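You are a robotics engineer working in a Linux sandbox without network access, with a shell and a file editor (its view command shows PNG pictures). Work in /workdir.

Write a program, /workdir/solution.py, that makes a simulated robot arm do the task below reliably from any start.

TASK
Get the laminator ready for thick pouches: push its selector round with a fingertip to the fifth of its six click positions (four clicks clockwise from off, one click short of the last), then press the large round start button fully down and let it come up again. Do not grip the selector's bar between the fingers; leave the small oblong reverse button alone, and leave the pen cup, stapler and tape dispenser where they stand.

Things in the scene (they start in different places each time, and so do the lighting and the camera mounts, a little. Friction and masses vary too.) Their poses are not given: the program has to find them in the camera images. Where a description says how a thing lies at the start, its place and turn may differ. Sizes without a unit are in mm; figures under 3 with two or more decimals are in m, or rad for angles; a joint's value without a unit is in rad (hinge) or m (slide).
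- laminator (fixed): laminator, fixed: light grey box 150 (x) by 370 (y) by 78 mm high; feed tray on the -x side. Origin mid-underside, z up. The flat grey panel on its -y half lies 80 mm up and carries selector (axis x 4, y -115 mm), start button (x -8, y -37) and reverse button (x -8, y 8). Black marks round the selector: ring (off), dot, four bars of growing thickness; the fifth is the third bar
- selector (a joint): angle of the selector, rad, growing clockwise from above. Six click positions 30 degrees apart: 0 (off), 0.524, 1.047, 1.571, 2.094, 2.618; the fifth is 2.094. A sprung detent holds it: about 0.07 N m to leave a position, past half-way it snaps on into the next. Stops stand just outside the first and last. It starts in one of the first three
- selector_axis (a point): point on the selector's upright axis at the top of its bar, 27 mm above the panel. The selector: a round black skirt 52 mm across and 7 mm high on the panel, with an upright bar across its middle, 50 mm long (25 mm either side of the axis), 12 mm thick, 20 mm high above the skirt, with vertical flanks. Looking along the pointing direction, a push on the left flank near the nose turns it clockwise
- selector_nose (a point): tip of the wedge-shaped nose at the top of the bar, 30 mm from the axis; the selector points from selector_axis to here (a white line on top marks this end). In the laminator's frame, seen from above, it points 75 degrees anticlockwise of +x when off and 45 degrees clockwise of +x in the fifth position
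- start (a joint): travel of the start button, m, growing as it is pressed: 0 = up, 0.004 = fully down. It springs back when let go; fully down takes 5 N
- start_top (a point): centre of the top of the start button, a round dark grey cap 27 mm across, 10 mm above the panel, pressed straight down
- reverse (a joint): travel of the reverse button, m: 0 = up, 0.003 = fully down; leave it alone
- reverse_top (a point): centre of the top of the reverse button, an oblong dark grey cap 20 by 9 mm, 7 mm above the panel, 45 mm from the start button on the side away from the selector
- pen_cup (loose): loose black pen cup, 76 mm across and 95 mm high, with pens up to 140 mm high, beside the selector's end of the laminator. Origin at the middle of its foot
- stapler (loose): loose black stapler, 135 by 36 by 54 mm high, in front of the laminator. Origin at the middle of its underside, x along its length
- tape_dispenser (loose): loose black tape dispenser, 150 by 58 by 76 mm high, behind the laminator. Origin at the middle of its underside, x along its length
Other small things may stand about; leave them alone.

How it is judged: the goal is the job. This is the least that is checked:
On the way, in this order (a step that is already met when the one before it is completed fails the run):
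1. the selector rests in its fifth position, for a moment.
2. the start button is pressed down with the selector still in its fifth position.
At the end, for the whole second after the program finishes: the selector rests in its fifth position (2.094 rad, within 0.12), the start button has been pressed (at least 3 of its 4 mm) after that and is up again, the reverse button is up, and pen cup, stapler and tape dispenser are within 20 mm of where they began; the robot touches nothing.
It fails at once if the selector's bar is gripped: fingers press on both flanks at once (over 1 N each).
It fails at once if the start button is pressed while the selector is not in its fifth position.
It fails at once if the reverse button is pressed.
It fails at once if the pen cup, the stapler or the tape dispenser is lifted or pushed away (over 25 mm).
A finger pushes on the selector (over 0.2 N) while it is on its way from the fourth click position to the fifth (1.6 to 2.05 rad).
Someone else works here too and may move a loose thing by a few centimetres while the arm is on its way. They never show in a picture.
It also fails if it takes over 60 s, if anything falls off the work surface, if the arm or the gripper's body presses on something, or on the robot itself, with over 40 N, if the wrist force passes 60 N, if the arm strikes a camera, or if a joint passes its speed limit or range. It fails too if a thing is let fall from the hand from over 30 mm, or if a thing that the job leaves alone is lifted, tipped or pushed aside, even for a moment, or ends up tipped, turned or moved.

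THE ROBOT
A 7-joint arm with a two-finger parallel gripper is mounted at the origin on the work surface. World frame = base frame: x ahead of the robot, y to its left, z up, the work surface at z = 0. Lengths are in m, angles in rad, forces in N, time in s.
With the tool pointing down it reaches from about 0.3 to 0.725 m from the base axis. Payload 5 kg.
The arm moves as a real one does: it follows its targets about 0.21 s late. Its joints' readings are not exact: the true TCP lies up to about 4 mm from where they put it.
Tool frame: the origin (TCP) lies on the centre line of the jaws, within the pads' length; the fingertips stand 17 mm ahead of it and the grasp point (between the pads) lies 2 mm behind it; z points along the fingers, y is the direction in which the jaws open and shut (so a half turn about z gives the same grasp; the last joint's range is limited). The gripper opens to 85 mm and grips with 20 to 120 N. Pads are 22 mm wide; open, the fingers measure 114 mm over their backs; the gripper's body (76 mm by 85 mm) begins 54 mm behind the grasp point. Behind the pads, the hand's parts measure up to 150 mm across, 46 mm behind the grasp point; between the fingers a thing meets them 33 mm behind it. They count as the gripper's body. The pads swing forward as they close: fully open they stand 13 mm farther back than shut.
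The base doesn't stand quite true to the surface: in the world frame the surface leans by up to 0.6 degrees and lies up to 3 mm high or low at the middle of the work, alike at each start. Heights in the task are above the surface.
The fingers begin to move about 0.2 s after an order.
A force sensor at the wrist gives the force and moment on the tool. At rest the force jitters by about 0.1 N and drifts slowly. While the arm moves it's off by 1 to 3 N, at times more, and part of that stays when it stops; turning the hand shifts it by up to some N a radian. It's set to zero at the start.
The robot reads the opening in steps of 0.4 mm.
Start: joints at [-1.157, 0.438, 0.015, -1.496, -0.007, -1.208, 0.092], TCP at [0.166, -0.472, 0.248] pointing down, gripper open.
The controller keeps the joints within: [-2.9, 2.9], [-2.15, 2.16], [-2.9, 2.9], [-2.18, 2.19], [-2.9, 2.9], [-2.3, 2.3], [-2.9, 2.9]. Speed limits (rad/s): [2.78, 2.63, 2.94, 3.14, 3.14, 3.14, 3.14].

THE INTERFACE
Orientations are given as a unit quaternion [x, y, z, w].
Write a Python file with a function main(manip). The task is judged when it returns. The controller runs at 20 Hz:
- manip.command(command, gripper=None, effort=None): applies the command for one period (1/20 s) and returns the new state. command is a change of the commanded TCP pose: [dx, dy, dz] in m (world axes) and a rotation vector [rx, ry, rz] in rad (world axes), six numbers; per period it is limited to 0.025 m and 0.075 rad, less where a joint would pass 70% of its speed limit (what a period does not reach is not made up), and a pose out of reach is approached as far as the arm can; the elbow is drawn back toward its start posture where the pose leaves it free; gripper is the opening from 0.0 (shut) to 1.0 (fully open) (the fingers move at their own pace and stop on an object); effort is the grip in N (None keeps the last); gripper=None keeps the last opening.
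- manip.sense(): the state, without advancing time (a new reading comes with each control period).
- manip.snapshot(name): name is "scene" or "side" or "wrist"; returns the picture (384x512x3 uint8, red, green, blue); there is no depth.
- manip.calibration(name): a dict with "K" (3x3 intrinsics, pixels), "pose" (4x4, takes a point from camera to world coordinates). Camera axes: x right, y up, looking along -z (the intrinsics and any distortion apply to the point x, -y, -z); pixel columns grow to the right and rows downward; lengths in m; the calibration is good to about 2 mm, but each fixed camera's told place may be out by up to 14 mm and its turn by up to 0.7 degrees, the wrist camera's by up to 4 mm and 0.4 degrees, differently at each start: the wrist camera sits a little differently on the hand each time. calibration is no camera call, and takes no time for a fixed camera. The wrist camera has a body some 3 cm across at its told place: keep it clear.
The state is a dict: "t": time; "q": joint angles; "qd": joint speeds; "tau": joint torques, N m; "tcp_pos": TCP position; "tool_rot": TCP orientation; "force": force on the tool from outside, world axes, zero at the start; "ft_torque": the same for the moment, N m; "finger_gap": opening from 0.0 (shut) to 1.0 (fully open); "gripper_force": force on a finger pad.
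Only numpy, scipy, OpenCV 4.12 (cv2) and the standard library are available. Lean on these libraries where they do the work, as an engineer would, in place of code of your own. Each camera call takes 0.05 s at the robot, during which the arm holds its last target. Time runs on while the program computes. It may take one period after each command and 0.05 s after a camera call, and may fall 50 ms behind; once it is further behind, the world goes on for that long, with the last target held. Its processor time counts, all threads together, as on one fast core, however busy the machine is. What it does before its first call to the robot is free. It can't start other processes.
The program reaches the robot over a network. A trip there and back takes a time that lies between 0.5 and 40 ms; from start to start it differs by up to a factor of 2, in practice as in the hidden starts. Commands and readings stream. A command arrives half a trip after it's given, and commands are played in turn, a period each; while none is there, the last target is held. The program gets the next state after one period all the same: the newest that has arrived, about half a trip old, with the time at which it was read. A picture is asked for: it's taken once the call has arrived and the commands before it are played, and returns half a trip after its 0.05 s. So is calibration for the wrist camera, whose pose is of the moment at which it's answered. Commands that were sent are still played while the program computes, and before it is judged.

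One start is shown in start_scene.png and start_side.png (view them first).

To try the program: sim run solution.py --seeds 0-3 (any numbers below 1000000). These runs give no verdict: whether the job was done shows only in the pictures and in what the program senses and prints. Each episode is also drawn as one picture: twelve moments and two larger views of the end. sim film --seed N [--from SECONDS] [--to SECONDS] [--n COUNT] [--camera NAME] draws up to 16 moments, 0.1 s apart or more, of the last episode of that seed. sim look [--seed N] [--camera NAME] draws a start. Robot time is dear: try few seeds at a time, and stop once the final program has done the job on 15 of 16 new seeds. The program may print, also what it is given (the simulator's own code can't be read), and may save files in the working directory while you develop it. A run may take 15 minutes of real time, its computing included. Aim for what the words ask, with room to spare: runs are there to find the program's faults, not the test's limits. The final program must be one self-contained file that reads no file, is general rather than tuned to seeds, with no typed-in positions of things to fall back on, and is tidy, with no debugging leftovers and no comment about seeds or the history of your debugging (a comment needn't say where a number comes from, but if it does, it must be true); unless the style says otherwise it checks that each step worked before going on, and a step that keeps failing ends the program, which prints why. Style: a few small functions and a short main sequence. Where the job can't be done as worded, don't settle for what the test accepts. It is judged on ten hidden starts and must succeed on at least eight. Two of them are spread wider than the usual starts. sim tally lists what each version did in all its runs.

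View /workdir/start_scene.png

View /workdir/start_side.png

```bash
cd /workdir; ls -la; sim --help; sim run --help; sim look --help; sim film --help; nproc
```

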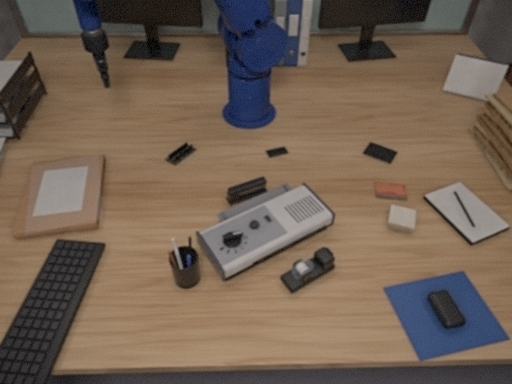

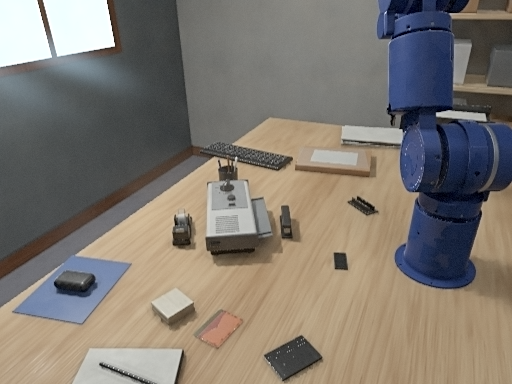

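```text
total 540
drwxr-xr-x  3 agent agent   4096 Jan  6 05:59 .
drwxr-xr-x 23 root  root    4096 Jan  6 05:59 ..
drwxr-xr-x  2 agent agent   4096 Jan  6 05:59 pics
-rw-r--r--  1 agent agent 277325 Jan  1  1970 start_scene.png
-rw-r--r--  1 agent agent 261689 Jan  1  1970 start_side.png
usage: sim [-h] {run,look,film,tally} ...

positional arguments:
  {run,look,film,tally}

options:
  -h, --help            show this help message and exit
usage: sim run [-h] [--seeds SEEDS] [--film] program

positional arguments:
  program

options:
  -h, --help     show this help message and exit
  --seeds SEEDS
  --film
usage: sim look [-h] [--seed SEED] [--camera CAMERA]

options:
  -h, --help       show this help message and exit
  --seed SEED
  --camera CAMERA
usage: sim film [-h] [--seed SEED] [--from START] [--to STOP] [--n N]
                [--camera CAMERA]

options:
  -h, --help       show this help message and exit
  --seed SEED
  --from START
  --to STOP
  --n N
  --camera CAMERA
4
```

```bash
cd /workdir; for s in 1 2 3 4 5 6; do sim look --seed $s; done; sim look --seed 1 --camera wrist; ls pics; python3 -c "import numpy,scipy,cv2;print(cv2.__version__)"
cat > probe.py <<'E'
import numpy as np, cv2
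np.set_printoptions(precision=4,suppress=True)
def main(m):
    print(m.sense())
    for n in ("scene","side","wrist"):
        print(n,m.calibration(n))
        cv2.imwrite(f"p_{n}.png",m.snapshot(n)[...,::-1])
E
sim run probe.py --seeds 0
```

```text
picture: /workdir/pics/look_1.png
picture: /workdir/pics/look_2.png
picture: /workdir/pics/look_3.png
picture: /workdir/pics/look_4.png
picture: /workdir/pics/look_5.png
picture: /workdir/pics/look_6.png
picture: /workdir/pics/look_7.png
look_1.png
look_2.png
look_3.png
look_4.png
look_5.png
look_6.png
look_7.png
4.12.0
seed 0: ran (1.53 s)
  peaks (forces smoothed over 0.04 s; joint_speed as a share of its limit): {'wrist_N': 0.03, 'joint_speed': 0.0}
  printed:
    {'t': 0.0, 'q': array([-1.1567,  0.4381,  0.0151, -1.4968, -0.0067, -1.208 ,  0.0917]), 'qd': array([-0.0016, -0.0006, -0.0012, -0.0005,  0.0008,  0.0032, -0.    ]), 'tau': array([  0.0339, -51.9524,  -3.308 ,  26.2153,  -1.1009,   0.0231,
             0.0076]), 'tcp_pos': array([ 0.1661, -0.4712,  0.2478]), 'tool_rot': array([ 0.8162, -0.5777, -0.0005, -0.0004]), 'force': array([0., 0., 0.]), 'ft_torque': array([-0.004 , -0.0026, -0.0061]), 'gripper_force': 0.0, 'finger_gap': 1.0006557377049181}
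    scene {'K': array([[410.9655,   0.    , 253.9499],
           [  0.    , 410.9655, 190.4443],
           [  0.    ,   0.    ,   1.    ]]), 'pose': array([[ 0.0395, -0.7299,  0.6824,  1.367 ],
           [ 0.9991,  0.0202, -0.0363, -0.0264],
           [ 0.0128,  0.6833,  0.7301,  0.9884],
           [ 0.    ,  0.    ,  0.    ,  1.    ]])}
    side {'K': array([[390.3551,   0.    , 259.4338],
           [  0.    , 390.3551, 197.8936],
           [  0.    ,   0.    ,   1.    ]]), 'pose': array([[-0.8946,  0.2354, -0.3798,  0.0622],
           [-0.4463, -0.4297,  0.785 ,  1.0008],
           [ 0.0216,  0.8718,  0.4894,  0.6945],
           [ 0.    ,  0.    ,  0.    ,  1.    ]])}
    wrist {'K': array([[431.0228,   0.    , 260.3141],
           [  0.    , 431.0228, 192.1764],
           [  0.    ,   0.    ,   1.    ]]), 'pose': array([[-0.9433,  0.3172,  0.0979,  0.2061],
           [-0.332 , -0.902 , -0.276 , -0.5353],
           [ 0.0007, -0.2928,  0.9562,  0.3736],
           [ 0.    ,  0.    ,  0.    ,  1.    ]])}
1 run
```

```bash
cd /workdir; python3 -c "
import cv2,numpy as np
I=[cv2.imread(f'pics/look_{i}.png') for i in range(1,8)]
print([i.shape for i in I])
"; ls pics
```

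View /workdir/pics/look_1.png

View /workdir/p_wrist.png

```text
[(384, 512, 3), (384, 512, 3), (384, 512, 3), (384, 512, 3), (384, 512, 3), (384, 512, 3), (384, 512, 3)]
look_1.png
look_2.png
look_3.png
look_4.png
look_5.png
look_6.png
look_7.png
```

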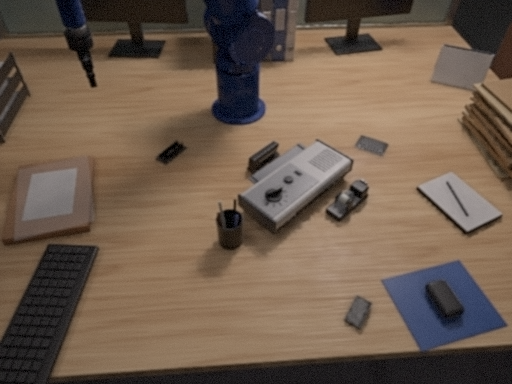

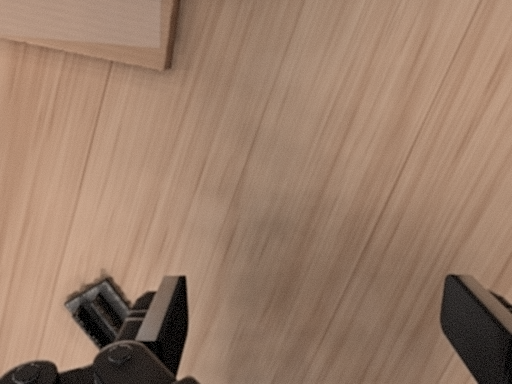

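```bash
cd /workdir; for s in 7 8 9 10 11 12; do sim look --seed $s; done >/dev/null; python3 -c "
import cv2,numpy as np
I=[cv2.imread(f'pics/look_{i}.png')[90:330,120:420] for i in [1,2,3,4,5,6,8,9,10,11,12,13]]
I=[cv2.resize(i,None,fx=1.5,fy=1.5,interpolation=cv2.INTER_CUBIC) for i in I]
cv2.imwrite('m.png',np.vstack([np.hstack(I[k*4:k*4+4]) for k in range(3)]))
"
```

View /workdir/m.png

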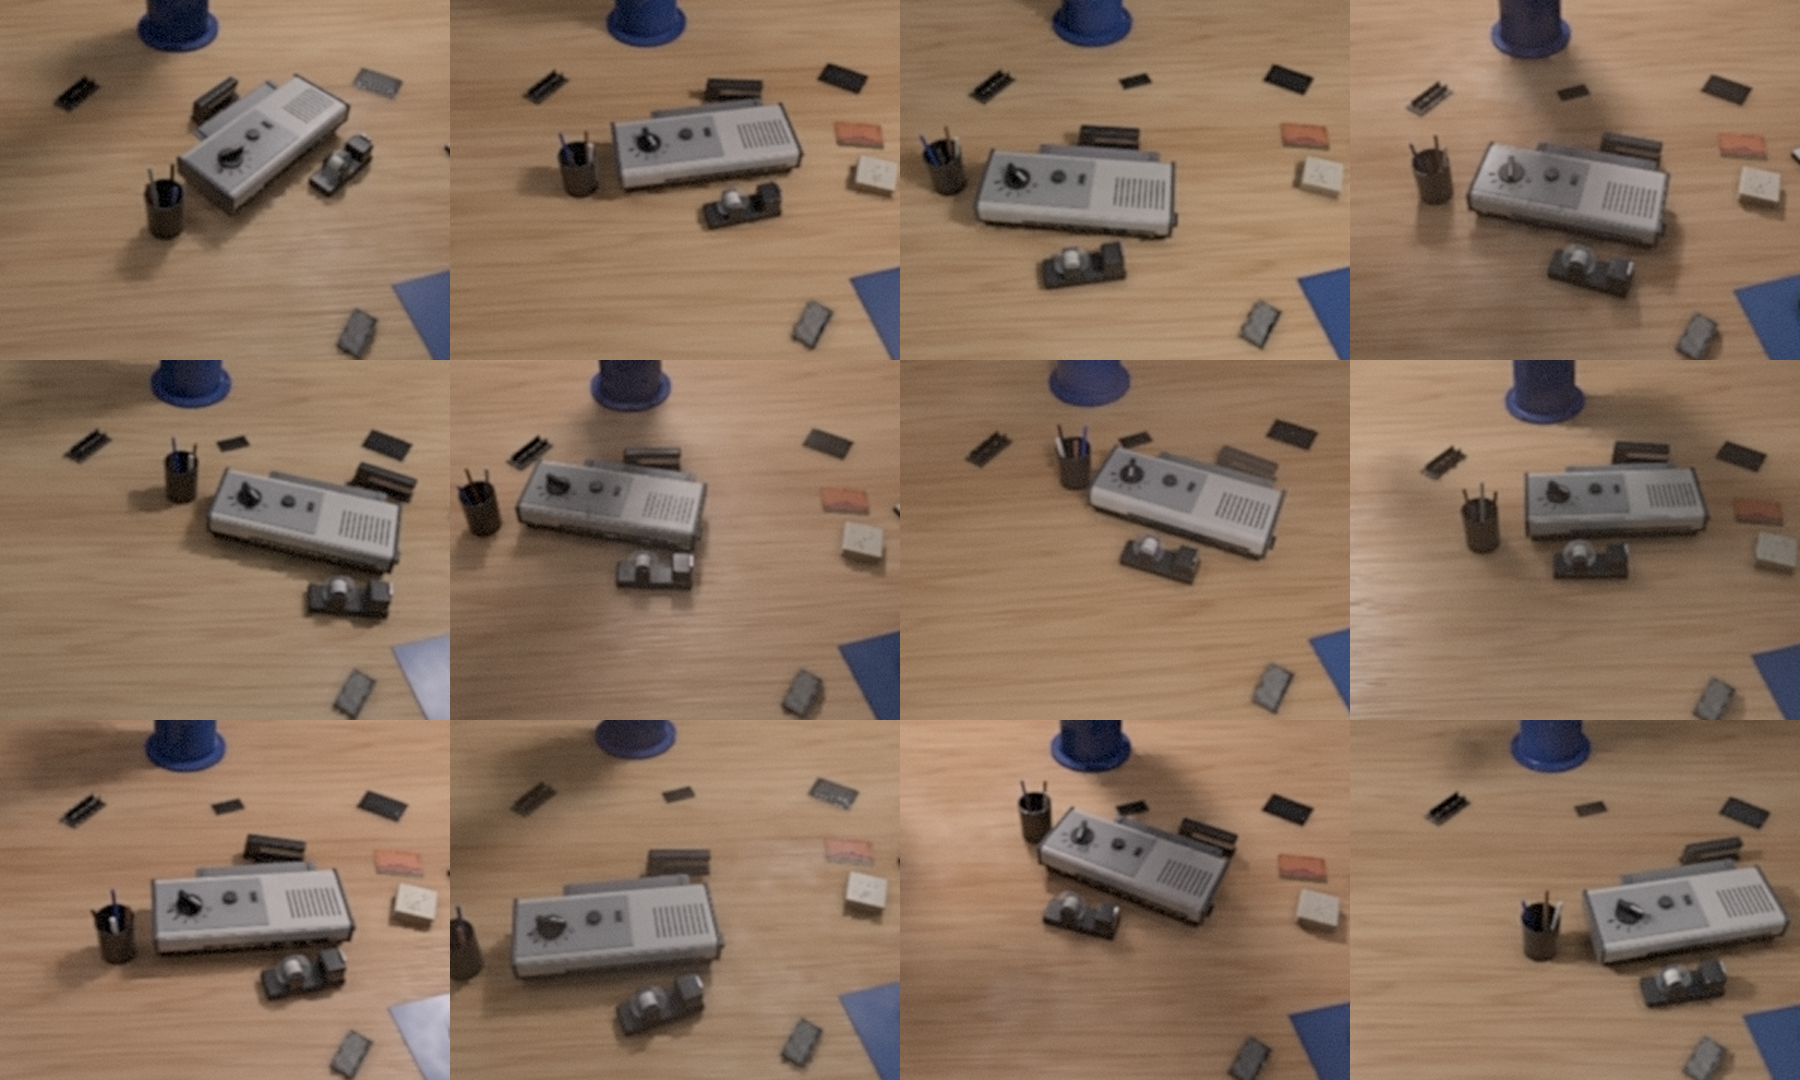

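```bash
cd /workdir; cat > r.py <<'E'
import cv2,numpy as np
K=np.array([[410.9655,0,253.95],[0,410.9655,190.44],[0,0,1]])
P=np.array([[ 0.0395, -0.7299,  0.6824,  1.367 ],[ 0.9991,  0.0202, -0.0363, -0.0264],[ 0.0128,  0.6833,  0.7301,  0.9884],[0,0,0,1]])
def proj(p):
    c=(p-P[:3,3])@P[:3,:3]*[1,-1,-1]; u=c@K.T; return u[...,:2]/u[...,2:]
x,y=np.meshgrid(np.arange(.2,.85,.001),np.arange(.4,-.4,-.001))
u=proj(np.dstack([x,y,0*x+.08])).astype('f4')
cv2.imwrite('m.png',cv2.remap(cv2.imread('p_scene.png'),u,None,cv2.INTER_CUBIC))
E
python3 r.py
```

View /workdir/m.png

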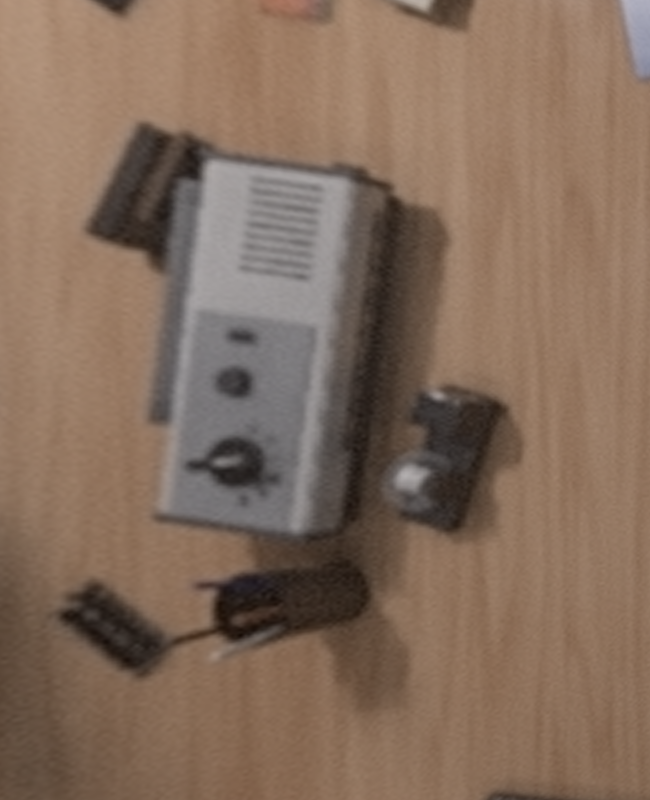

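```bash
cd /workdir; cat > probe.py <<'E'
import numpy as np, cv2, pickle
from scipy.spatial.transform import Rotation as R
np.set_printoptions(precision=4,suppress=True,linewidth=150)
def down(yaw): return R.from_euler('z',yaw)*R.from_euler('x',np.pi)
def main(m):
    s=m.sense(); C=[s['tcp_pos'].copy(),R.from_quat(s['tool_rot'])]
    D=[]
    def go(p,yaw,v=.25,w=1.):
        dp=np.array(p)-C[0]; dr=(down(yaw)*C[1].inv()).as_rotvec()
        n=int(max(np.linalg.norm(dp)/v,np.linalg.norm(dr)/w)*20*1.5)+3
        u=np.linspace(0,1,n+1); u=np.diff(u*u*(3-2*u))
        for k in u: s=m.command(np.r_[dp*k,dr*k],gripper=0.,effort=40)
        C[0]=np.array(p);C[1]=down(yaw)
        for i in range(14):
            s=m.command(np.zeros(6))
            if i in(3,5,7,13): print('  ',i,(s['tcp_pos']-p)*1000)
        print(s['t'],s['q'],s['force'],np.degrees((R.from_quat(s['tool_rot'])*C[1].inv()).as_rotvec()))
    def snap():
        im=m.snapshot('wrist');D.append((im,m.calibration('wrist'),m.sense()));cv2.imwrite(f'w{len(D)}.png',im[...,::-1])
    go([.30,-.3,.28],-.8)
    go([.43,-.03,.25],0);snap()
    go([.43,-.04,.18],0);snap()
    go([.43,-.06,.135],0);snap()
    go([.44,-.04,.18],-1.57);snap()
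    go([.44,-.04,.18],1.57);snap()
    pickle.dump(D,open('d0.pkl','wb'))
E
sim run probe.py --seeds 0; python3 -c "
import cv2,numpy as np
I=[cv2.imread(f'w{i}.png') for i in [1,2,3,4,5,5]]
cv2.imwrite('m.png',np.vstack([np.hstack(I[k*3:k*3+3]) for k in range(2)]))"
```

View /workdir/m.png

```text
seed 0: ran (17.69 s)
  peaks (forces smoothed over 0.04 s; joint_speed as a share of its limit): {'wrist_N': 1.11, 'joint_speed': 0.29}
  printed:
       3 [ 0.1574 -2.5217  0.2834]
       5 [ 1.67   -0.2537  0.2783]
       7 [1.3145 0.4391 0.3883]
       13 [-1.5291 -0.1311  1.5884]
    2.1417 [-0.74    0.2222  0.0677 -1.6977 -0.0188 -1.2196  0.1338] [-0.6694  0.4179  0.0036] [-0.2203 -0.0267 -0.0541]
       3 [-0.8254  0.8519  0.3054]
       5 [0.1379 1.5506 0.4548]
       7 [ 0.0481 -0.7841  0.8162]
       13 [ 0.359  -0.7389  0.6329]
    4.7917 [-0.1077  0.2447  0.1703 -1.7626 -0.0472 -1.1363  0.0766] [-1.2095 -0.4924 -0.116 ] [-0.0922 -0.1074  0.071 ]
       3 [1.0735 0.2022 5.3172]
       5 [ 1.0037 -0.0872  2.7345]
       7 [ 1.2161 -0.0967  2.3656]
       13 [-1.0641 -0.2818  0.1845]
    6.1417 [-0.0427  0.3567  0.0625 -1.8455 -0.0271 -0.9407  0.0322] [-1.269  -0.3268  0.0809] [-0.0029  0.0286  0.0065]
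       3 [0.791  3.2878 4.4519]
       5 [0.617  1.2399 1.9075]
       7 [ 1.0575 -0.0006  1.9091]
       13 [-0.699  -1.9608  0.5934]
    7.3333 [-0.0494  0.4464  0.0063 -1.8747 -0.0037 -0.8197 -0.0369] [-0.9833 -0.5742 -0.0689] [-0.0014 -0.0456 -0.2256]
       3 [-0.0053 -0.9148 -1.2326]
       5 [ 0.2521 -0.858  -1.3803]
       7 [ 1.7136  0.3814 -0.6296]
       13 [ 0.6075 -0.5867  0.9494]
    10.6333 [ 0.1857  0.4739 -0.2493 -1.7105  0.1352 -0.9729  1.458 ] [ 0.5087 -0.3801  0.1386] [-0.0702 -0.0642 -0.0525]
       3 [ 0.0333 -0.946   2.6759]
       5 [ 0.097  -0.2644  1.6134]
       7 [-0.0924 -0.132   0.6741]
       13 [ 0.3114 -0.308   0.597 ]
    16.2833 [-0.0963  0.3611  0.1312 -1.8326 -0.0554 -0.9506 -1.5109] [-0.8263 -1.8774  0.016 ] [ 0.0672 -0.0506  0.0081]
seed 0 drawn, picture: /workdir/pics/film_2_0.png
1 run
```

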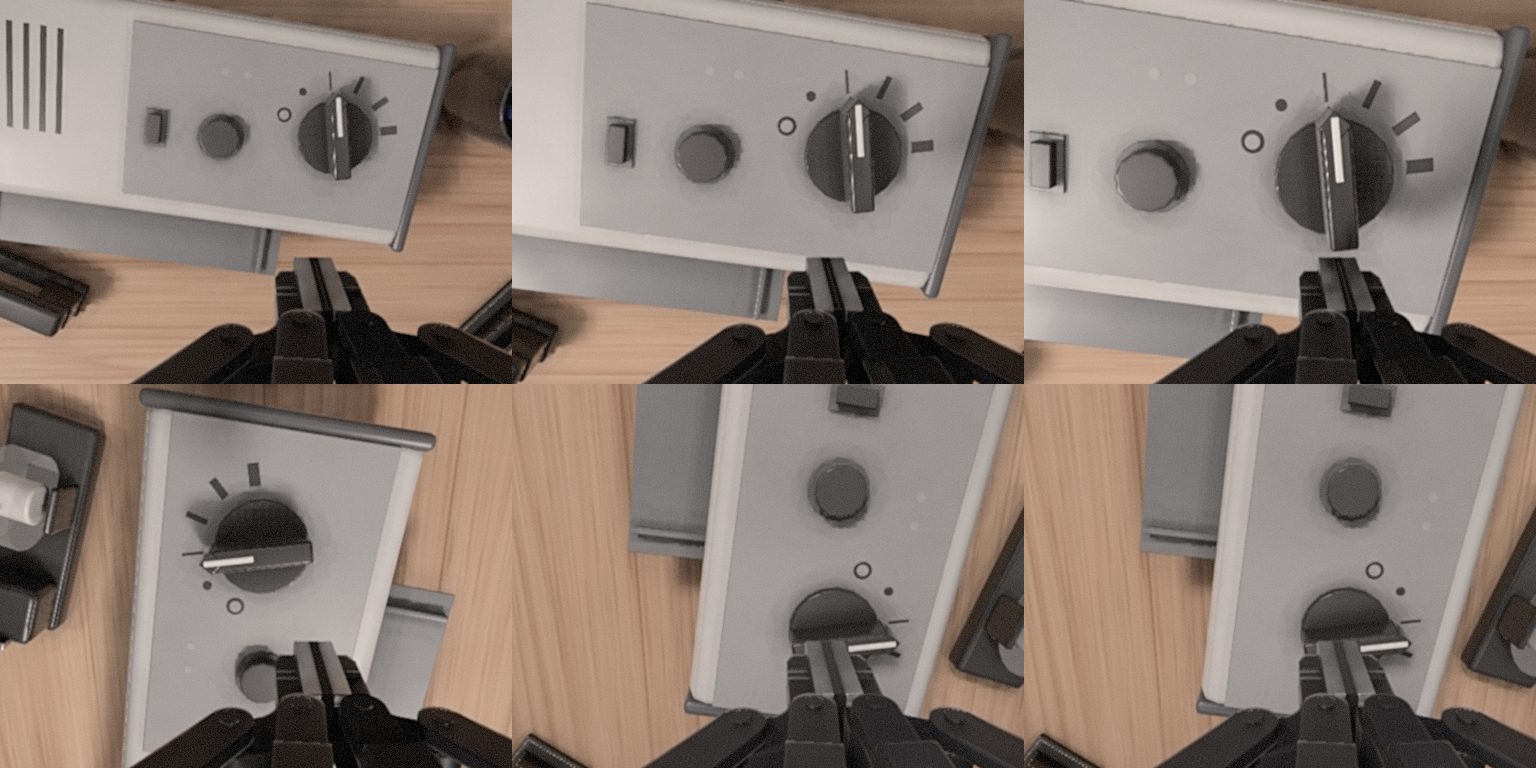

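```bash
cd /workdir; cat > r.py <<'E'
import cv2,numpy as np,pickle
from scipy.spatial.transform import Rotation as R
np.set_printoptions(precision=4,suppress=True,linewidth=150)
D=pickle.load(open('d0.pkl','rb'))
def proj(c,p):
    P=c['pose'];q=(p-P[:3,3])@P[:3,:3]*[1,-1,-1]; u=q@c['K'].T; return u[...,:2]/u[...,2:]
O=[]
for im,c,s in D:
    x,y=np.meshgrid(np.arange(.36,.52,.0004),np.arange(.11,-.14,-.0004))
    u=proj(c,np.dstack([x,y,0*x+.08])).astype('f4')
    o=cv2.remap(im[...,::-1],u,None,cv2.INTER_CUBIC)
    O.append(o)
    Rt=R.from_quat(s['tool_rot']).as_matrix()
    print(Rt.T@(c['pose'][:3,3]-s['tcp_pos']),R.from_matrix(Rt.T@c['pose'][:3,:3]).as_euler('xyz',degrees=True))
    print(proj(c,s['tcp_pos']+np.array([[.011,-.007,.017],[.011,0,.017],[.011,.007,.017]])@Rt.T).ravel(), s['finger_gap'])
t=cv2.resize(D[0][0][235:360,270:350,::-1],(400,625),interpolation=cv2.INTER_CUBIC)
O=[o[:625,:400] for o in O]+[t]
cv2.imwrite('m.png',np.vstack([np.hstack(O[:3]),np.hstack(O[3:])]))
E
python3 r.py
```

View /workdir/m.png

```text
[ 0.0736 -0.0164 -0.126 ] [163.0484   0.0409  90.029 ]
[286.19   242.7047 305.6556 242.69   325.1202 242.6754] 0.0
[ 0.0736 -0.0164 -0.126 ] [163.0482   0.0407  90.029 ]
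[286.1959 242.6973 305.6618 242.6826 325.1267 242.6679] 0.0
[ 0.0736 -0.0163 -0.126 ] [163.0546   0.0413  90.0377]
[285.9855 242.7702 305.4448 242.7527 324.9033 242.7352] 0.0
[ 0.0736 -0.0164 -0.126 ] [163.0488   0.041   90.0286]
[286.1897 242.7038 305.6552 242.6892 325.1197 242.6747] 0.0
[ 0.0736 -0.0164 -0.126 ] [163.0487   0.0409  90.0288]
[286.1915 242.7058 305.657  242.6912 325.1215 242.6766] 0.0
```

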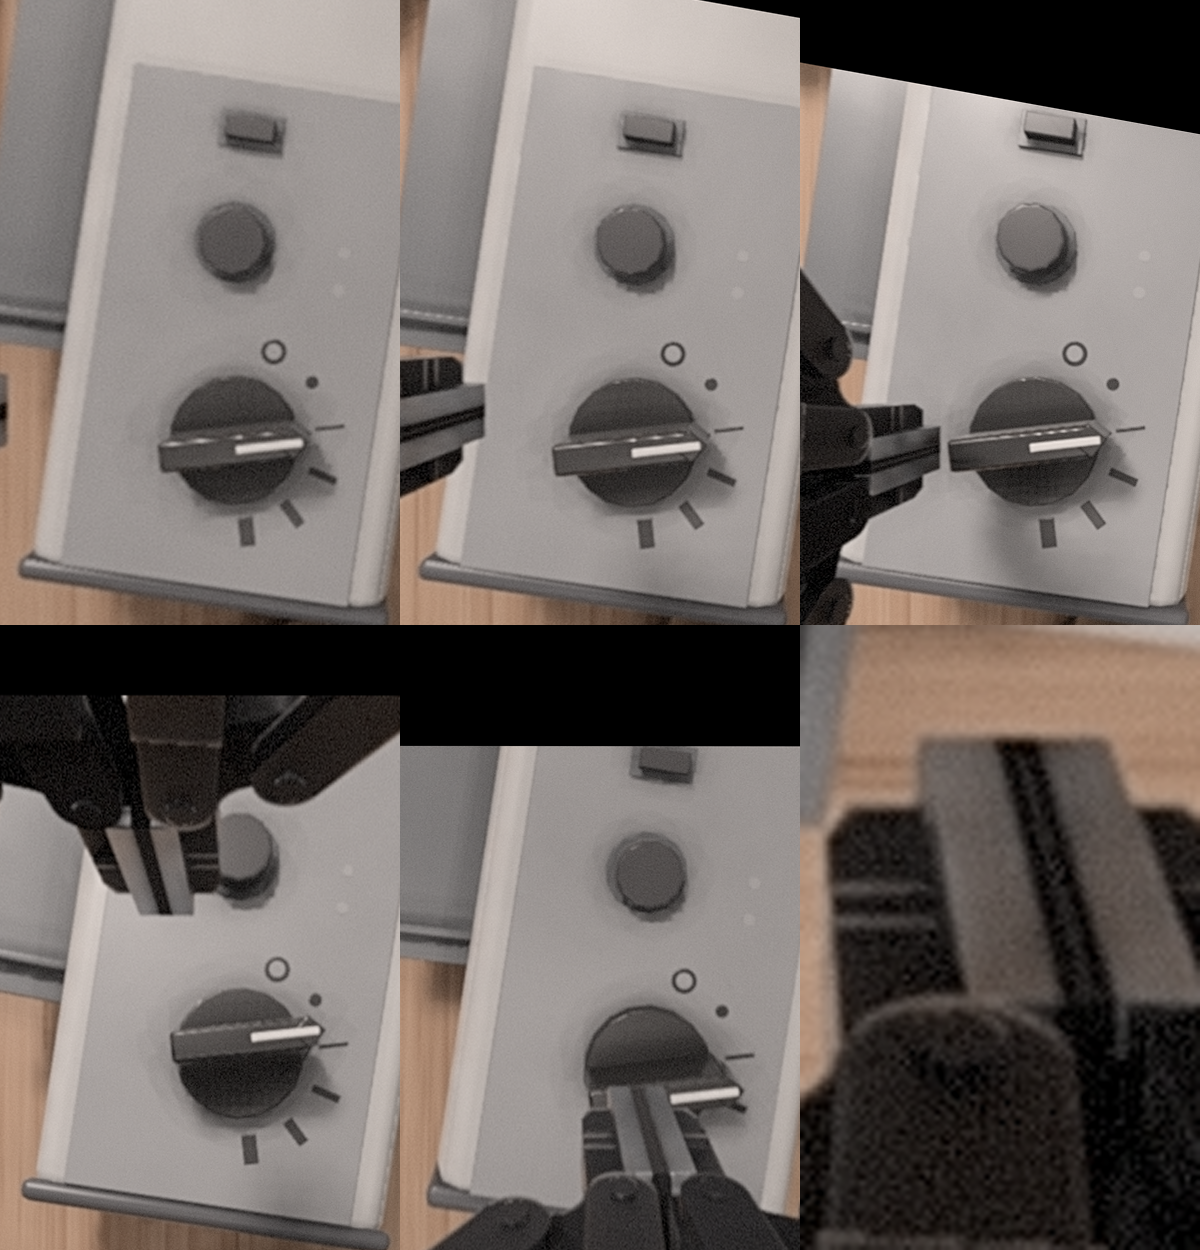

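```bash
cd /workdir; cat > r.py <<'E'
import cv2,numpy as np,pickle
from scipy.optimize import least_squares
np.set_printoptions(precision=2,suppress=True,linewidth=150)
D=pickle.load(open('d0.pkl','rb'))
def proj(c,p):
    P=c['pose'];q=(p-P[:3,3])@P[:3,:3]*[1,-1,-1]; u=q@c['K'].T; return u[...,:2]/u[...,2:]
O=[]
for im,c,s in D[:4]:
    r=.0001
    x,y=np.meshgrid(np.arange(.40,.51,r),np.arange(-.01,-.12,-r))
    u=proj(c,np.dstack([x,y,0*x+.08])).astype('f4')
    o=cv2.remap(im[...,1],u,None,cv2.INTER_CUBIC)
    bg=cv2.morphologyEx(cv2.GaussianBlur(o,(0,0),3),cv2.MORPH_CLOSE,np.ones((121,121)))
    b=(o<.7*bg).astype('u1')
    P=[]
    for k in cv2.findContours(b,cv2.RETR_EXTERNAL,cv2.CHAIN_APPROX_NONE)[0]:
        if 800<cv2.contourArea(k)<12000:
            (a,bb),sz,an=cv2.minAreaRect(k); P.append((a*.1,-bb*.1,sz[0]*.1,sz[1]*.1))
    P=np.array(P);P=P[np.argsort(-P[:,1])]
    if len(P)==6:
        A=np.radians(75-30*np.arange(6))
        f=least_squares(lambda v:np.r_[v[0]+v[2]*np.cos(A+v[3])-P[:,0],v[1]+v[2]*np.sin(A+v[3])-P[:,1]],[55,-55,38,0]);print(f.x,np.degrees(f.x[3]),f.fun)
    print(P)
    O.append(cv2.resize(o,None,fx=.7,fy=.7))
cv2.imwrite('m.png',np.hstack(O[2:]))
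E
python3 r.py
```

View /workdir/m.png

```text
[[ 69.42 -20.71   9.58   9.96]
 [ 84.65 -32.85   4.7    4.7 ]
 [ 74.48 -45.62   9.28   9.17]
 [ 64.24 -47.38   2.5    6.66]
 [ 57.4  -47.7    3.     6.4 ]
 [ 48.42 -48.95   3.56  11.57]
 [ 91.74 -50.94   1.45  11.39]
 [ 34.47 -51.93  13.3   13.67]
 [ 88.87 -70.17  11.98   3.47]
 [ 76.63 -85.31  11.33   4.15]
 [ 58.5  -92.59  11.22   5.83]]
[[ 69.07 -21.56   9.58   9.83]
 [ 84.25 -33.65   4.7    4.9 ]
 [ 74.68 -45.81   9.87   9.18]
 [ 50.07 -49.12   3.59   8.09]
 [ 91.41 -51.72   1.45  11.5 ]
 [ 36.06 -54.05  18.21  13.43]
 [ 88.44 -70.78  11.99   3.36]
 [ 76.29 -86.06  11.51   4.24]
 [ 58.2  -93.38  11.59   5.9 ]]
[[ 69.78 -21.43   9.76   9.83]
 [ 85.   -33.55   4.74   4.87]
 [ 74.08 -43.42   9.34  10.97]
 [ 44.16 -45.19  12.34  35.09]
 [  4.35 -47.45  11.5    8.7 ]
 [ 92.06 -51.62   1.39  11.6 ]
 [ 89.07 -70.75  11.94   3.39]
 [  4.11 -75.82   7.06  12.41]
 [ 77.11 -85.87  11.52   4.34]
 [ 58.97 -93.15  11.55   5.93]]
[[  70.78  -17.68    9.69    9.76]
 [  86.    -29.95    4.74    4.88]
 [  40.07  -36.28    9.57   18.34]
 [  93.18  -48.03    1.62   11.56]
 [  33.17  -55.94   26.5     8.92]
 [  52.25  -58.8     9.2    23.9 ]
 [  90.22  -67.32   11.74    3.38]
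 [  78.    -82.66   11.22    4.27]
 [  59.8   -89.54   11.79    5.76]
 [  16.18 -108.64   33.05    2.47]]
```

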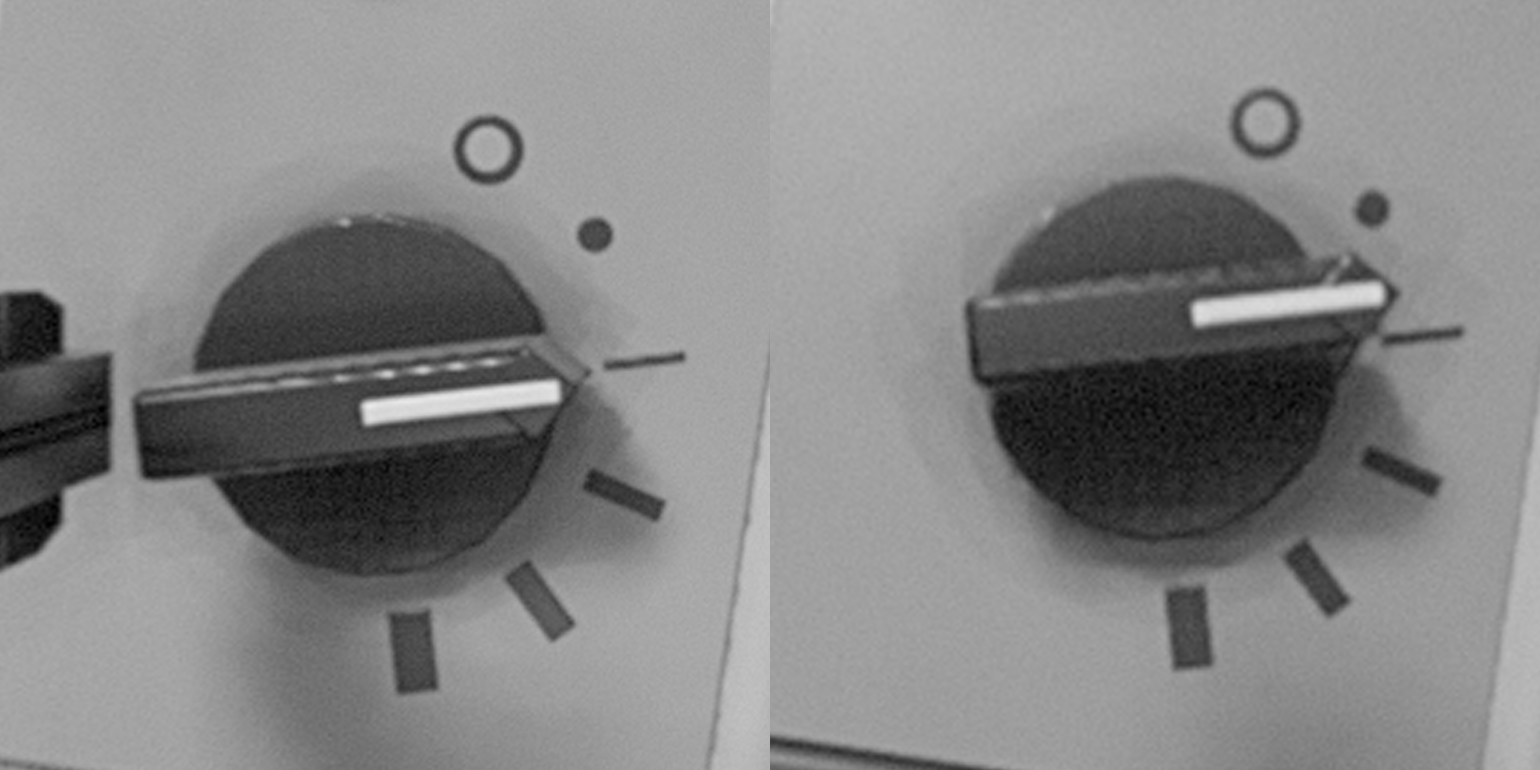

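```bash
cd /workdir; cat > solution.py <<'E'
"""Push the laminator's selector round to its fifth click position, then press start.

The hand always points down with its fingers shut, so a hand pose is (x, y, z, yaw) of the TCP.
A panel pose is (x, y, z, yaw) too: where the selector's axis meets the panel, and the
direction of the laminator's +x.
"""
import cv2
import numpy as np
from scipy.optimize import minimize
from scipy.spatial.transform import Rotation

# Laminator
PANEL_HEIGHT = 0.080
OFF_HEADING = np.radians(75)
CLICK = np.radians(30)
FIFTH = 4 * CLICK
BAR_TOP = 0.027
BAR_CORNER = (0.025, 0.006)      # nose end of the bar's left flank
START_XY = (-0.012, 0.078)       # start button, from the selector's axis
START_TOP = 0.010

# Hand
PERIOD = 0.05
TIP_AHEAD = 0.017                # fingertips beyond the TCP
PAD_HALF_WIDTH = 0.011
CAMERA_OUT, CAMERA_UP = 0.074, 0.126

# Heights of the fingertips above the panel
SURVEY_HEIGHT = 0.170
LOOK_HEIGHT = 0.100
CLEAR_HEIGHT = 0.045
PUSH_HEIGHT = 0.016

TRIES = 3


class Failure(Exception):
    """A step did not work."""


def turn(angle, xy):
    c, s = np.cos(angle), np.sin(angle)
    return np.array([c * xy[0] - s * xy[1], s * xy[0] + c * xy[1]])


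def wrap(angle):
    return (angle + np.pi) % (2 * np.pi) - np.pi


# ---------------------------------------------------------------- vision

def top_view(image, camera, pose, half_size, pixel):
    """Resample the level plane through pose: its x along the columns, its y along the rows."""
    nx, ny = (round(h / pixel) for h in half_size)
    corner = np.r_[pose[:2] - turn(pose[3], (nx * pixel, ny * pixel)), pose[2]]
    plane = np.column_stack([np.r_[turn(pose[3], (pixel, 0)), 0], np.r_[turn(pose[3], (0, pixel)), 0],
                             corner - camera["pose"][:3, 3]])
    homography = camera["K"] @ np.diag([1, -1, -1]) @ camera["pose"][:3, :3].T @ plane
    return cv2.warpPerspective(image, homography, (2 * nx + 1, 2 * ny + 1), borderMode=cv2.BORDER_REPLICATE,
                               flags=cv2.INTER_LINEAR | cv2.WARP_INVERSE_MAP)


def search(image, camera, template, pixel, guess, reach, turns):
    """Slide and turn a template about a guessed pose; return the best correlation and its pose."""
    half_size = np.array(template.shape[::-1]) // 2 * pixel + reach
    found = []
    for yaw in guess[3] + turns:
        view = top_view(image, camera, np.r_[guess[:3], yaw], half_size, pixel)
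        scores = cv2.matchTemplate(view, template, cv2.TM_CCOEFF_NORMED)
        _, score, _, place = cv2.minMaxLoc(scores)
        shift = (np.array(place) - np.array(scores.shape[::-1]) // 2) * pixel
        found.append((score, np.r_[guess[:2] + turn(yaw, shift), guess[2], yaw]))
    return max(found, key=lambda item: item[0])


def laminator_template():
    """Brightness of the laminator's top, centred on its origin, at 3 mm a pixel."""
    x, y = np.meshgrid(np.arange(-72, 73, 3), np.arange(-198, 199, 3))
    top = np.full(x.shape, 0.3, np.float32)
    top[abs(y) < 181] = 1.0
    top[(abs(x) < 60) & (y > -181) & (y < 30)] = 0.75    # panel
    top[(abs(x - 10) < 35) & (abs(y - 120) < 50)] = 0.7  # vent
    top[np.hypot(x - 4, y + 115) < 26] = 0.1             # selector
    top[np.hypot(x + 8, y + 37) < 15] = 0.3              # start button
    top[(abs(x + 8) < 12) & (abs(y - 8) < 6)] = 0.3      # reverse button
    return cv2.GaussianBlur(top, (0, 0), 1)


def marks_template():
    """The six marks round the selector at 0.5 mm a pixel, and a mask of the band they lie in."""
    x, y = np.meshgrid(*[np.linspace(-46, 46, 921)] * 2)
    marks = np.zeros(x.shape, np.float32)
    for click in range(6):
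        along, across = turn(click * CLICK - OFF_HEADING, (x, y))
        along -= 37.6
        if click == 0:
            marks += abs(np.hypot(along, across) - 4.05) < 0.75
        elif click == 1:
            marks += np.hypot(along, across) < 2.35
        else:
            marks += (abs(along) < 5.75) & (abs(across) < 0.72 * (click - 1))
    band = (abs(np.hypot(x, y) - 38.5) < 7.5) & (x > -3)
    return cv2.GaussianBlur(marks, (0, 0), 7)[::5, ::5].copy(), band[::5, ::5]


LAMINATOR = laminator_template()
MARKS, MARKS_BAND = marks_template()


def find_laminator(picture, camera):
    """Rough panel pose from a fixed camera; in the blue channel the desk's wood is dark."""
    blue = cv2.GaussianBlur(picture[..., 2].astype(np.float32), (0, 0), 0.7)
    mid_reach = np.array([0.5, 0.0, PANEL_HEIGHT, 0.0])
    score, pose = search(blue, camera, LAMINATOR, 0.003, mid_reach, 0.3, np.radians(np.arange(-180, 180, 4)))
    pose[:2] += turn(pose[3], (0.004, -0.115))
    return score, pose


def fit_panel(grey, camera, guess, reach):
    """Panel pose from the marks in a wrist picture, and how well they match (1 at best)."""
    background = cv2.morphologyEx(grey, cv2.MORPH_CLOSE, np.ones((19, 19), np.uint8))
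    ink = cv2.GaussianBlur(1 - grey / (background + 1), (0, 0), 0.8)
    _, rough = search(ink, camera, MARKS[::2, ::2].copy(), 0.001, guess, reach, np.radians(np.arange(-15, 16, 3)))
    steps = np.array([0.001, 0.001, 0.004, 0.02])

    def mismatch(change):
        view = top_view(ink, camera, rough + change * steps, (0.046, 0.046), 0.0005)
        return -np.nan_to_num(np.corrcoef(view[MARKS_BAND], MARKS[MARKS_BAND])[0, 1])

    fit = minimize(mismatch, np.zeros(4), method="Nelder-Mead",
                   options=dict(initial_simplex=np.eye(5, 4), xatol=0.02, fatol=1e-4, maxfev=400))
    return -fit.fun, rough + fit.x * steps


def read_selector(grey, camera, panel):
    """Selector angle from the white line on its bar, and that line's contrast (0 to 1)."""
    angles = np.radians(np.arange(-15, 166, 0.5))
    lines = np.array([top_view(grey, camera, panel + [0, 0, BAR_TOP, OFF_HEADING - angle], (0.025, 0.004), 0.001)
                      [:, 31:].mean(axis=1) for angle in angles])
    contrast = 1 - np.maximum(lines[:, 0], lines[:, -1]) / (lines[:, 3:6].mean(axis=1) + 1)
    return contrast.max(), angles[contrast.argmax()]


# ---------------------------------------------------------------- motion

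class Arm:
    """Keeps the commanded hand pose and moves it along paths."""

    def __init__(self, manip):
        self.manip = manip
        self.state = manip.sense()
        self.target = self.pose()

    def pose(self):
        tool_x = Rotation.from_quat(self.state["tool_rot"]).apply([1, 0, 0])
        return np.r_[self.state["tcp_pos"], np.arctan2(tool_x[1], tool_x[0])]

    def step(self, target):
        dx, dy, dz, dyaw = target - self.target
        self.state = self.manip.command([dx, dy, dz, 0, 0, dyaw], gripper=0.0, effort=40)
        self.target = np.array(target)

    def rest(self, seconds):
        """Hold still; return the mean force at the end."""
        forces = []
        for _ in range(round(seconds / PERIOD)):
            self.step(self.target)
            forces.append(self.state["force"])
        return np.mean(forces[-4:], axis=0)

    def follow(self, path, force_limit):
        """Play one pose a period; return False as soon as the force has changed by force_limit."""
        free_force = np.array(self.state["force"])
        for target in path:
            self.step(target)
            if np.linalg.norm(self.state["force"] - free_force) > force_limit:
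                return False
        return True

    def line(self, goal, speed):
        """Poses on a straight way to goal that starts and ends gently."""
        change = goal - self.target
        seconds = 1.5 * max(np.linalg.norm(change[:3]) / speed, abs(change[3]) / 1.35, 0.3)
        share = np.linspace(0, 1, int(seconds / PERIOD) + 2)[1:, None]
        return self.target + change * share ** 2 * (3 - 2 * share)

    def move(self, goal, speed=0.3):
        """Move through free space and check that the hand got there."""
        if not self.follow(self.line(goal, speed), 20):
            raise Failure("the hand met something on its way")
        self.rest(0.5)
        miss = self.pose() - goal
        if np.linalg.norm(miss[:3]) > 0.008 or abs(wrap(miss[3])) > 0.1:
            raise Failure(f"the arm did not reach {goal.round(3)}")

    def rise(self, z):
        """Lift straight up to z, whatever the fingers touch."""
        self.follow(self.line(np.r_[self.target[:2], z, self.target[3]], 0.15), np.inf)
        self.rest(0.2)


def tcp_z(panel, tip_height):
    return panel[2] + tip_height + TIP_AHEAD


def bearing(panel):
    """The hand yaw that leaves the last joint near the middle of its range."""
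    return np.arctan2(panel[1], panel[0])


def push_pose(panel, angle, direction):
    """Hand pose that just touches the bar at this angle, to push it clockwise (+1) or back (-1).

    The pads' narrow side does the pushing. It is slanted against the flank, so that it bears
    on the flank's nose end, where the lever is longest.
    """
    heading = panel[3] + OFF_HEADING - angle
    face = heading - direction * np.radians(15)
    xy = (panel[:2] + turn(heading, (BAR_CORNER[0], direction * BAR_CORNER[1]))
          + turn(face, (-0.004, direction * PAD_HALF_WIDTH)))
    return np.r_[xy, tcp_z(panel, PUSH_HEIGHT), face + np.pi / 2]


# ---------------------------------------------------------------- steps of the job

def look(arm, panel, yaw, height=LOOK_HEIGHT, reach=0.02):
    """Bring the wrist camera over the selector; return the panel pose and selector angle it sees."""
    z = tcp_z(panel, height)
    ahead = CAMERA_OUT - 0.15 * (z + CAMERA_UP - panel[2])
    arm.move(np.r_[panel[:2] - turn(yaw, (ahead, 0)), z, yaw])
    for _ in range(TRIES):
        arm.rest(0.2)
        grey = cv2.cvtColor(arm.manip.snapshot("wrist"), cv2.COLOR_RGB2GRAY).astype(np.float32)
        camera = arm.manip.calibration("wrist")
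        match, seen = fit_panel(grey, camera, panel, reach)
        contrast, angle = read_selector(grey, camera, seen)
        if match > 0.6 and contrast > 0.1 and abs(seen[2] - PANEL_HEIGHT) < 0.02:
            return seen, angle
    raise Failure(f"the wrist camera cannot make out the selector (marks {match:.2f}, line {contrast:.2f})")


def locate(arm):
    """Panel pose and selector angle. Two looks half a turn apart cancel the camera's mounting error."""
    score, panel = find_laminator(arm.manip.snapshot("scene"), arm.manip.calibration("scene"))
    if score < 0.4:
        raise Failure(f"the scene camera shows no laminator (best match {score:.2f})")
    yaw = bearing(panel) - np.pi / 2
    panel, _ = look(arm, panel, yaw, SURVEY_HEIGHT, reach=0.06)
    first, _ = look(arm, panel, yaw)
    second, angle = look(arm, panel, yaw + np.pi)
    return (first + second) / 2, angle


def push_selector(arm, panel, angle):
    """Lower the fingertip beside the bar and sweep it round the axis to the fifth position."""
    direction = np.sign(FIFTH - angle)
    begin, end = angle - direction * np.radians(22), FIFTH - direction * np.radians(3)
    sweep = np.linspace(begin, end, int(abs(end - begin) / (np.radians(30) * PERIOD)) + 2)
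    back_off = np.linspace(end, end - direction * np.radians(15), 8)
    path = np.array([push_pose(panel, a, direction) for a in np.r_[sweep, [end] * 8, back_off]])
    mid_yaw = (path[:, 3].min() + path[:, 3].max()) / 2
    path[:, 3] -= np.pi * np.round((mid_yaw - bearing(panel)) / np.pi)  # either narrow side will do

    arm.move(np.r_[path[0, :2], tcp_z(panel, CLEAR_HEIGHT + 0.025), path[0, 3]])
    if not (arm.follow(arm.line(path[0], 0.05), 6) and arm.follow(path, 15)):
        print("the fingertip met more resistance than a detent gives; lifting off")
    arm.rise(tcp_z(panel, LOOK_HEIGHT))


def set_selector(arm, panel, angle):
    """Push until the camera sees the selector resting in its fifth position."""
    for _ in range(TRIES):
        push_selector(arm, panel, angle)
        _, angle = look(arm, panel, arm.target[3])
        print(f"selector pushed to {angle:.2f} rad")
        if abs(angle - FIFTH) < 0.1:
            return
    raise Failure("the selector does not rest in its fifth position")


def press_start(arm, panel):
    """Press the start button until its stop is felt, then let it up."""
    xy, yaw = panel[:2] + turn(panel[3], START_XY), arm.target[3]
    arm.move(np.r_[xy, tcp_z(panel, CLEAR_HEIGHT), yaw])
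    arm.move(np.r_[xy, tcp_z(panel, START_TOP + 0.008), yaw], speed=0.08)
    free_force = arm.rest(0.2)[2]
    force = 0.0
    while force < 9 and arm.target[2] > tcp_z(panel, START_TOP - 0.014):
        speed = 0.008 if force < 1.5 else 0.003
        arm.step(arm.target - [0, 0, speed * PERIOD, 0])
        force = arm.state["force"][2] - free_force
    force = arm.rest(0.3)[2] - free_force
    depth = tcp_z(panel, START_TOP) - arm.pose()[2]
    arm.rise(tcp_z(panel, LOOK_HEIGHT))
    print(f"start button pressed with {force:.1f} N, {depth * 1000:.1f} mm below its seen top")
    if force < 7:
        raise Failure("the start button's stop was not felt")


def main(manip):
    arm = Arm(manip)
    try:
        panel, angle = locate(arm)
        print(f"selector found at {panel[:3].round(4)}, turned to {angle:.2f} rad")
        set_selector(arm, panel, angle)
        press_start(arm, panel)
        print("done")
    except Failure as why:
        print(f"stopped: {why}")
E
cat > t.py <<'E'
import solution as S,cv2,numpy as np,pickle,time
np.set_printoptions(precision=4,suppress=True,linewidth=150)
cam=dict(K=np.array([[410.9655,0,253.95],[0,410.9655,190.44],[0,0,1]]),pose=np.array([[ 0.0395, -0.7299,  0.6824,  1.367 ],[ 0.9991,  0.0202, -0.0363, -0.0264],[ 0.0128,  0.6833,  0.7301,  0.9884],[0,0,0,1]]))
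O=[]
for f in ['p_scene.png','start_scene.png']+[f'pics/look_{i}.png' for i in [1,2,3,4,5,6,8,9,10,11,12,13]]:
    im=cv2.imread(f);t=time.process_time();sc,p=S.find_laminator(im[...,::-1],cam);print(f,round(sc,2),p,np.degrees(p[3]).round(),time.process_time()-t)
    v=S.top_view(im,cam,p,(.1,.15),.001);cv2.circle(v,(100,150),26,(0,255,0));O.append(v)
    if f=='p_scene.png':p0=p
cv2.imwrite('m.png',np.vstack([np.hstack(O[:7]),np.hstack(O[7:])]))
for im,c,s in pickle.load(open('d0.pkl','rb')):
    g=cv2.cvtColor(im,cv2.COLOR_RGB2GRAY).astype('f4');t=time.process_time()
    m,p=S.fit_panel(g,c,p0,.06);print(m,p,S.read_selector(g,c,p),time.process_time()-t)
E
python3 t.py
```

View /workdir/m.png

```text
p_scene.png 0.85 [ 0.4407 -0.0624  0.08   -0.1396] -8.0 0.5845700169999999
start_scene.png 0.89 [ 0.7012 -0.0504  0.08    0.4887] 28.0 0.57440961
pics/look_1.png 0.83 [0.5409 0.0757 0.08   0.7679] 44.0 0.5221029369999997
pics/look_2.png 0.84 [0.5016 0.0174 0.08   0.1396] 8.0 0.3010526099999997
pics/look_3.png 0.84 [ 0.5894 -0.1469  0.08   -0.1396] -8.0 0.30650504399999967
pics/look_4.png 0.58 [ 0.5764 -0.0635  0.08   -0.2793] -16.0 0.28900791800000025
pics/look_5.png 0.85 [ 0.484   0.1197  0.08   -0.3491] -20.0 0.2982999419999999
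pics/look_6.png 0.64 [ 0.4457 -0.1735  0.08   -0.2094] -12.0 0.315553832
pics/look_8.png 0.85 [ 0.4198  0.0904  0.08   -0.4189] -24.0 0.31921674900000063
pics/look_9.png 0.73 [0.474 0.032 0.08  0.   ] 0.0 0.3253255250000002
pics/look_10.png 0.84 [ 0.6128 -0.0081  0.08    0.0698] 4.0 0.3219787780000001
pics/look_11.png 0.84 [ 0.6573 -0.1704  0.08    0.0698] 4.0 0.3204550269999995
pics/look_12.png 0.58 [ 0.4194 -0.0195  0.08   -0.4887] -28.0 0.32481650499999937
pics/look_13.png 0.87 [0.6364 0.1575 0.08   0.1396] 8.0 0.3220053639999998
0.9755170267681998 [ 0.4545 -0.0649  0.0811 -0.1498] (np.float32(0.58684224), np.float64(1.1082840750163994)) 0.14717887499999982
0.9746141213892003 [ 0.4541 -0.0659  0.0801 -0.1491] (np.float32(0.58087385), np.float64(1.090830782496456)) 0.16591001199999944
0.9703303011944734 [ 0.4547 -0.0658  0.0799 -0.1487] (np.float32(0.5907965), np.float64(1.090830782496456)) 0.1508157910000003
0.9416976133451027 [ 0.4557 -0.0625  0.0812 -0.1514] (np.float32(0.54707026), np.float64(1.0559241974565694)) 0.1336350770000001
0.6746262077215216 [ 0.4567 -0.0642  0.0891 -0.1296] (np.float32(0.6158874), np.float64(0.9599310885968813)) 0.21025334800000017
```

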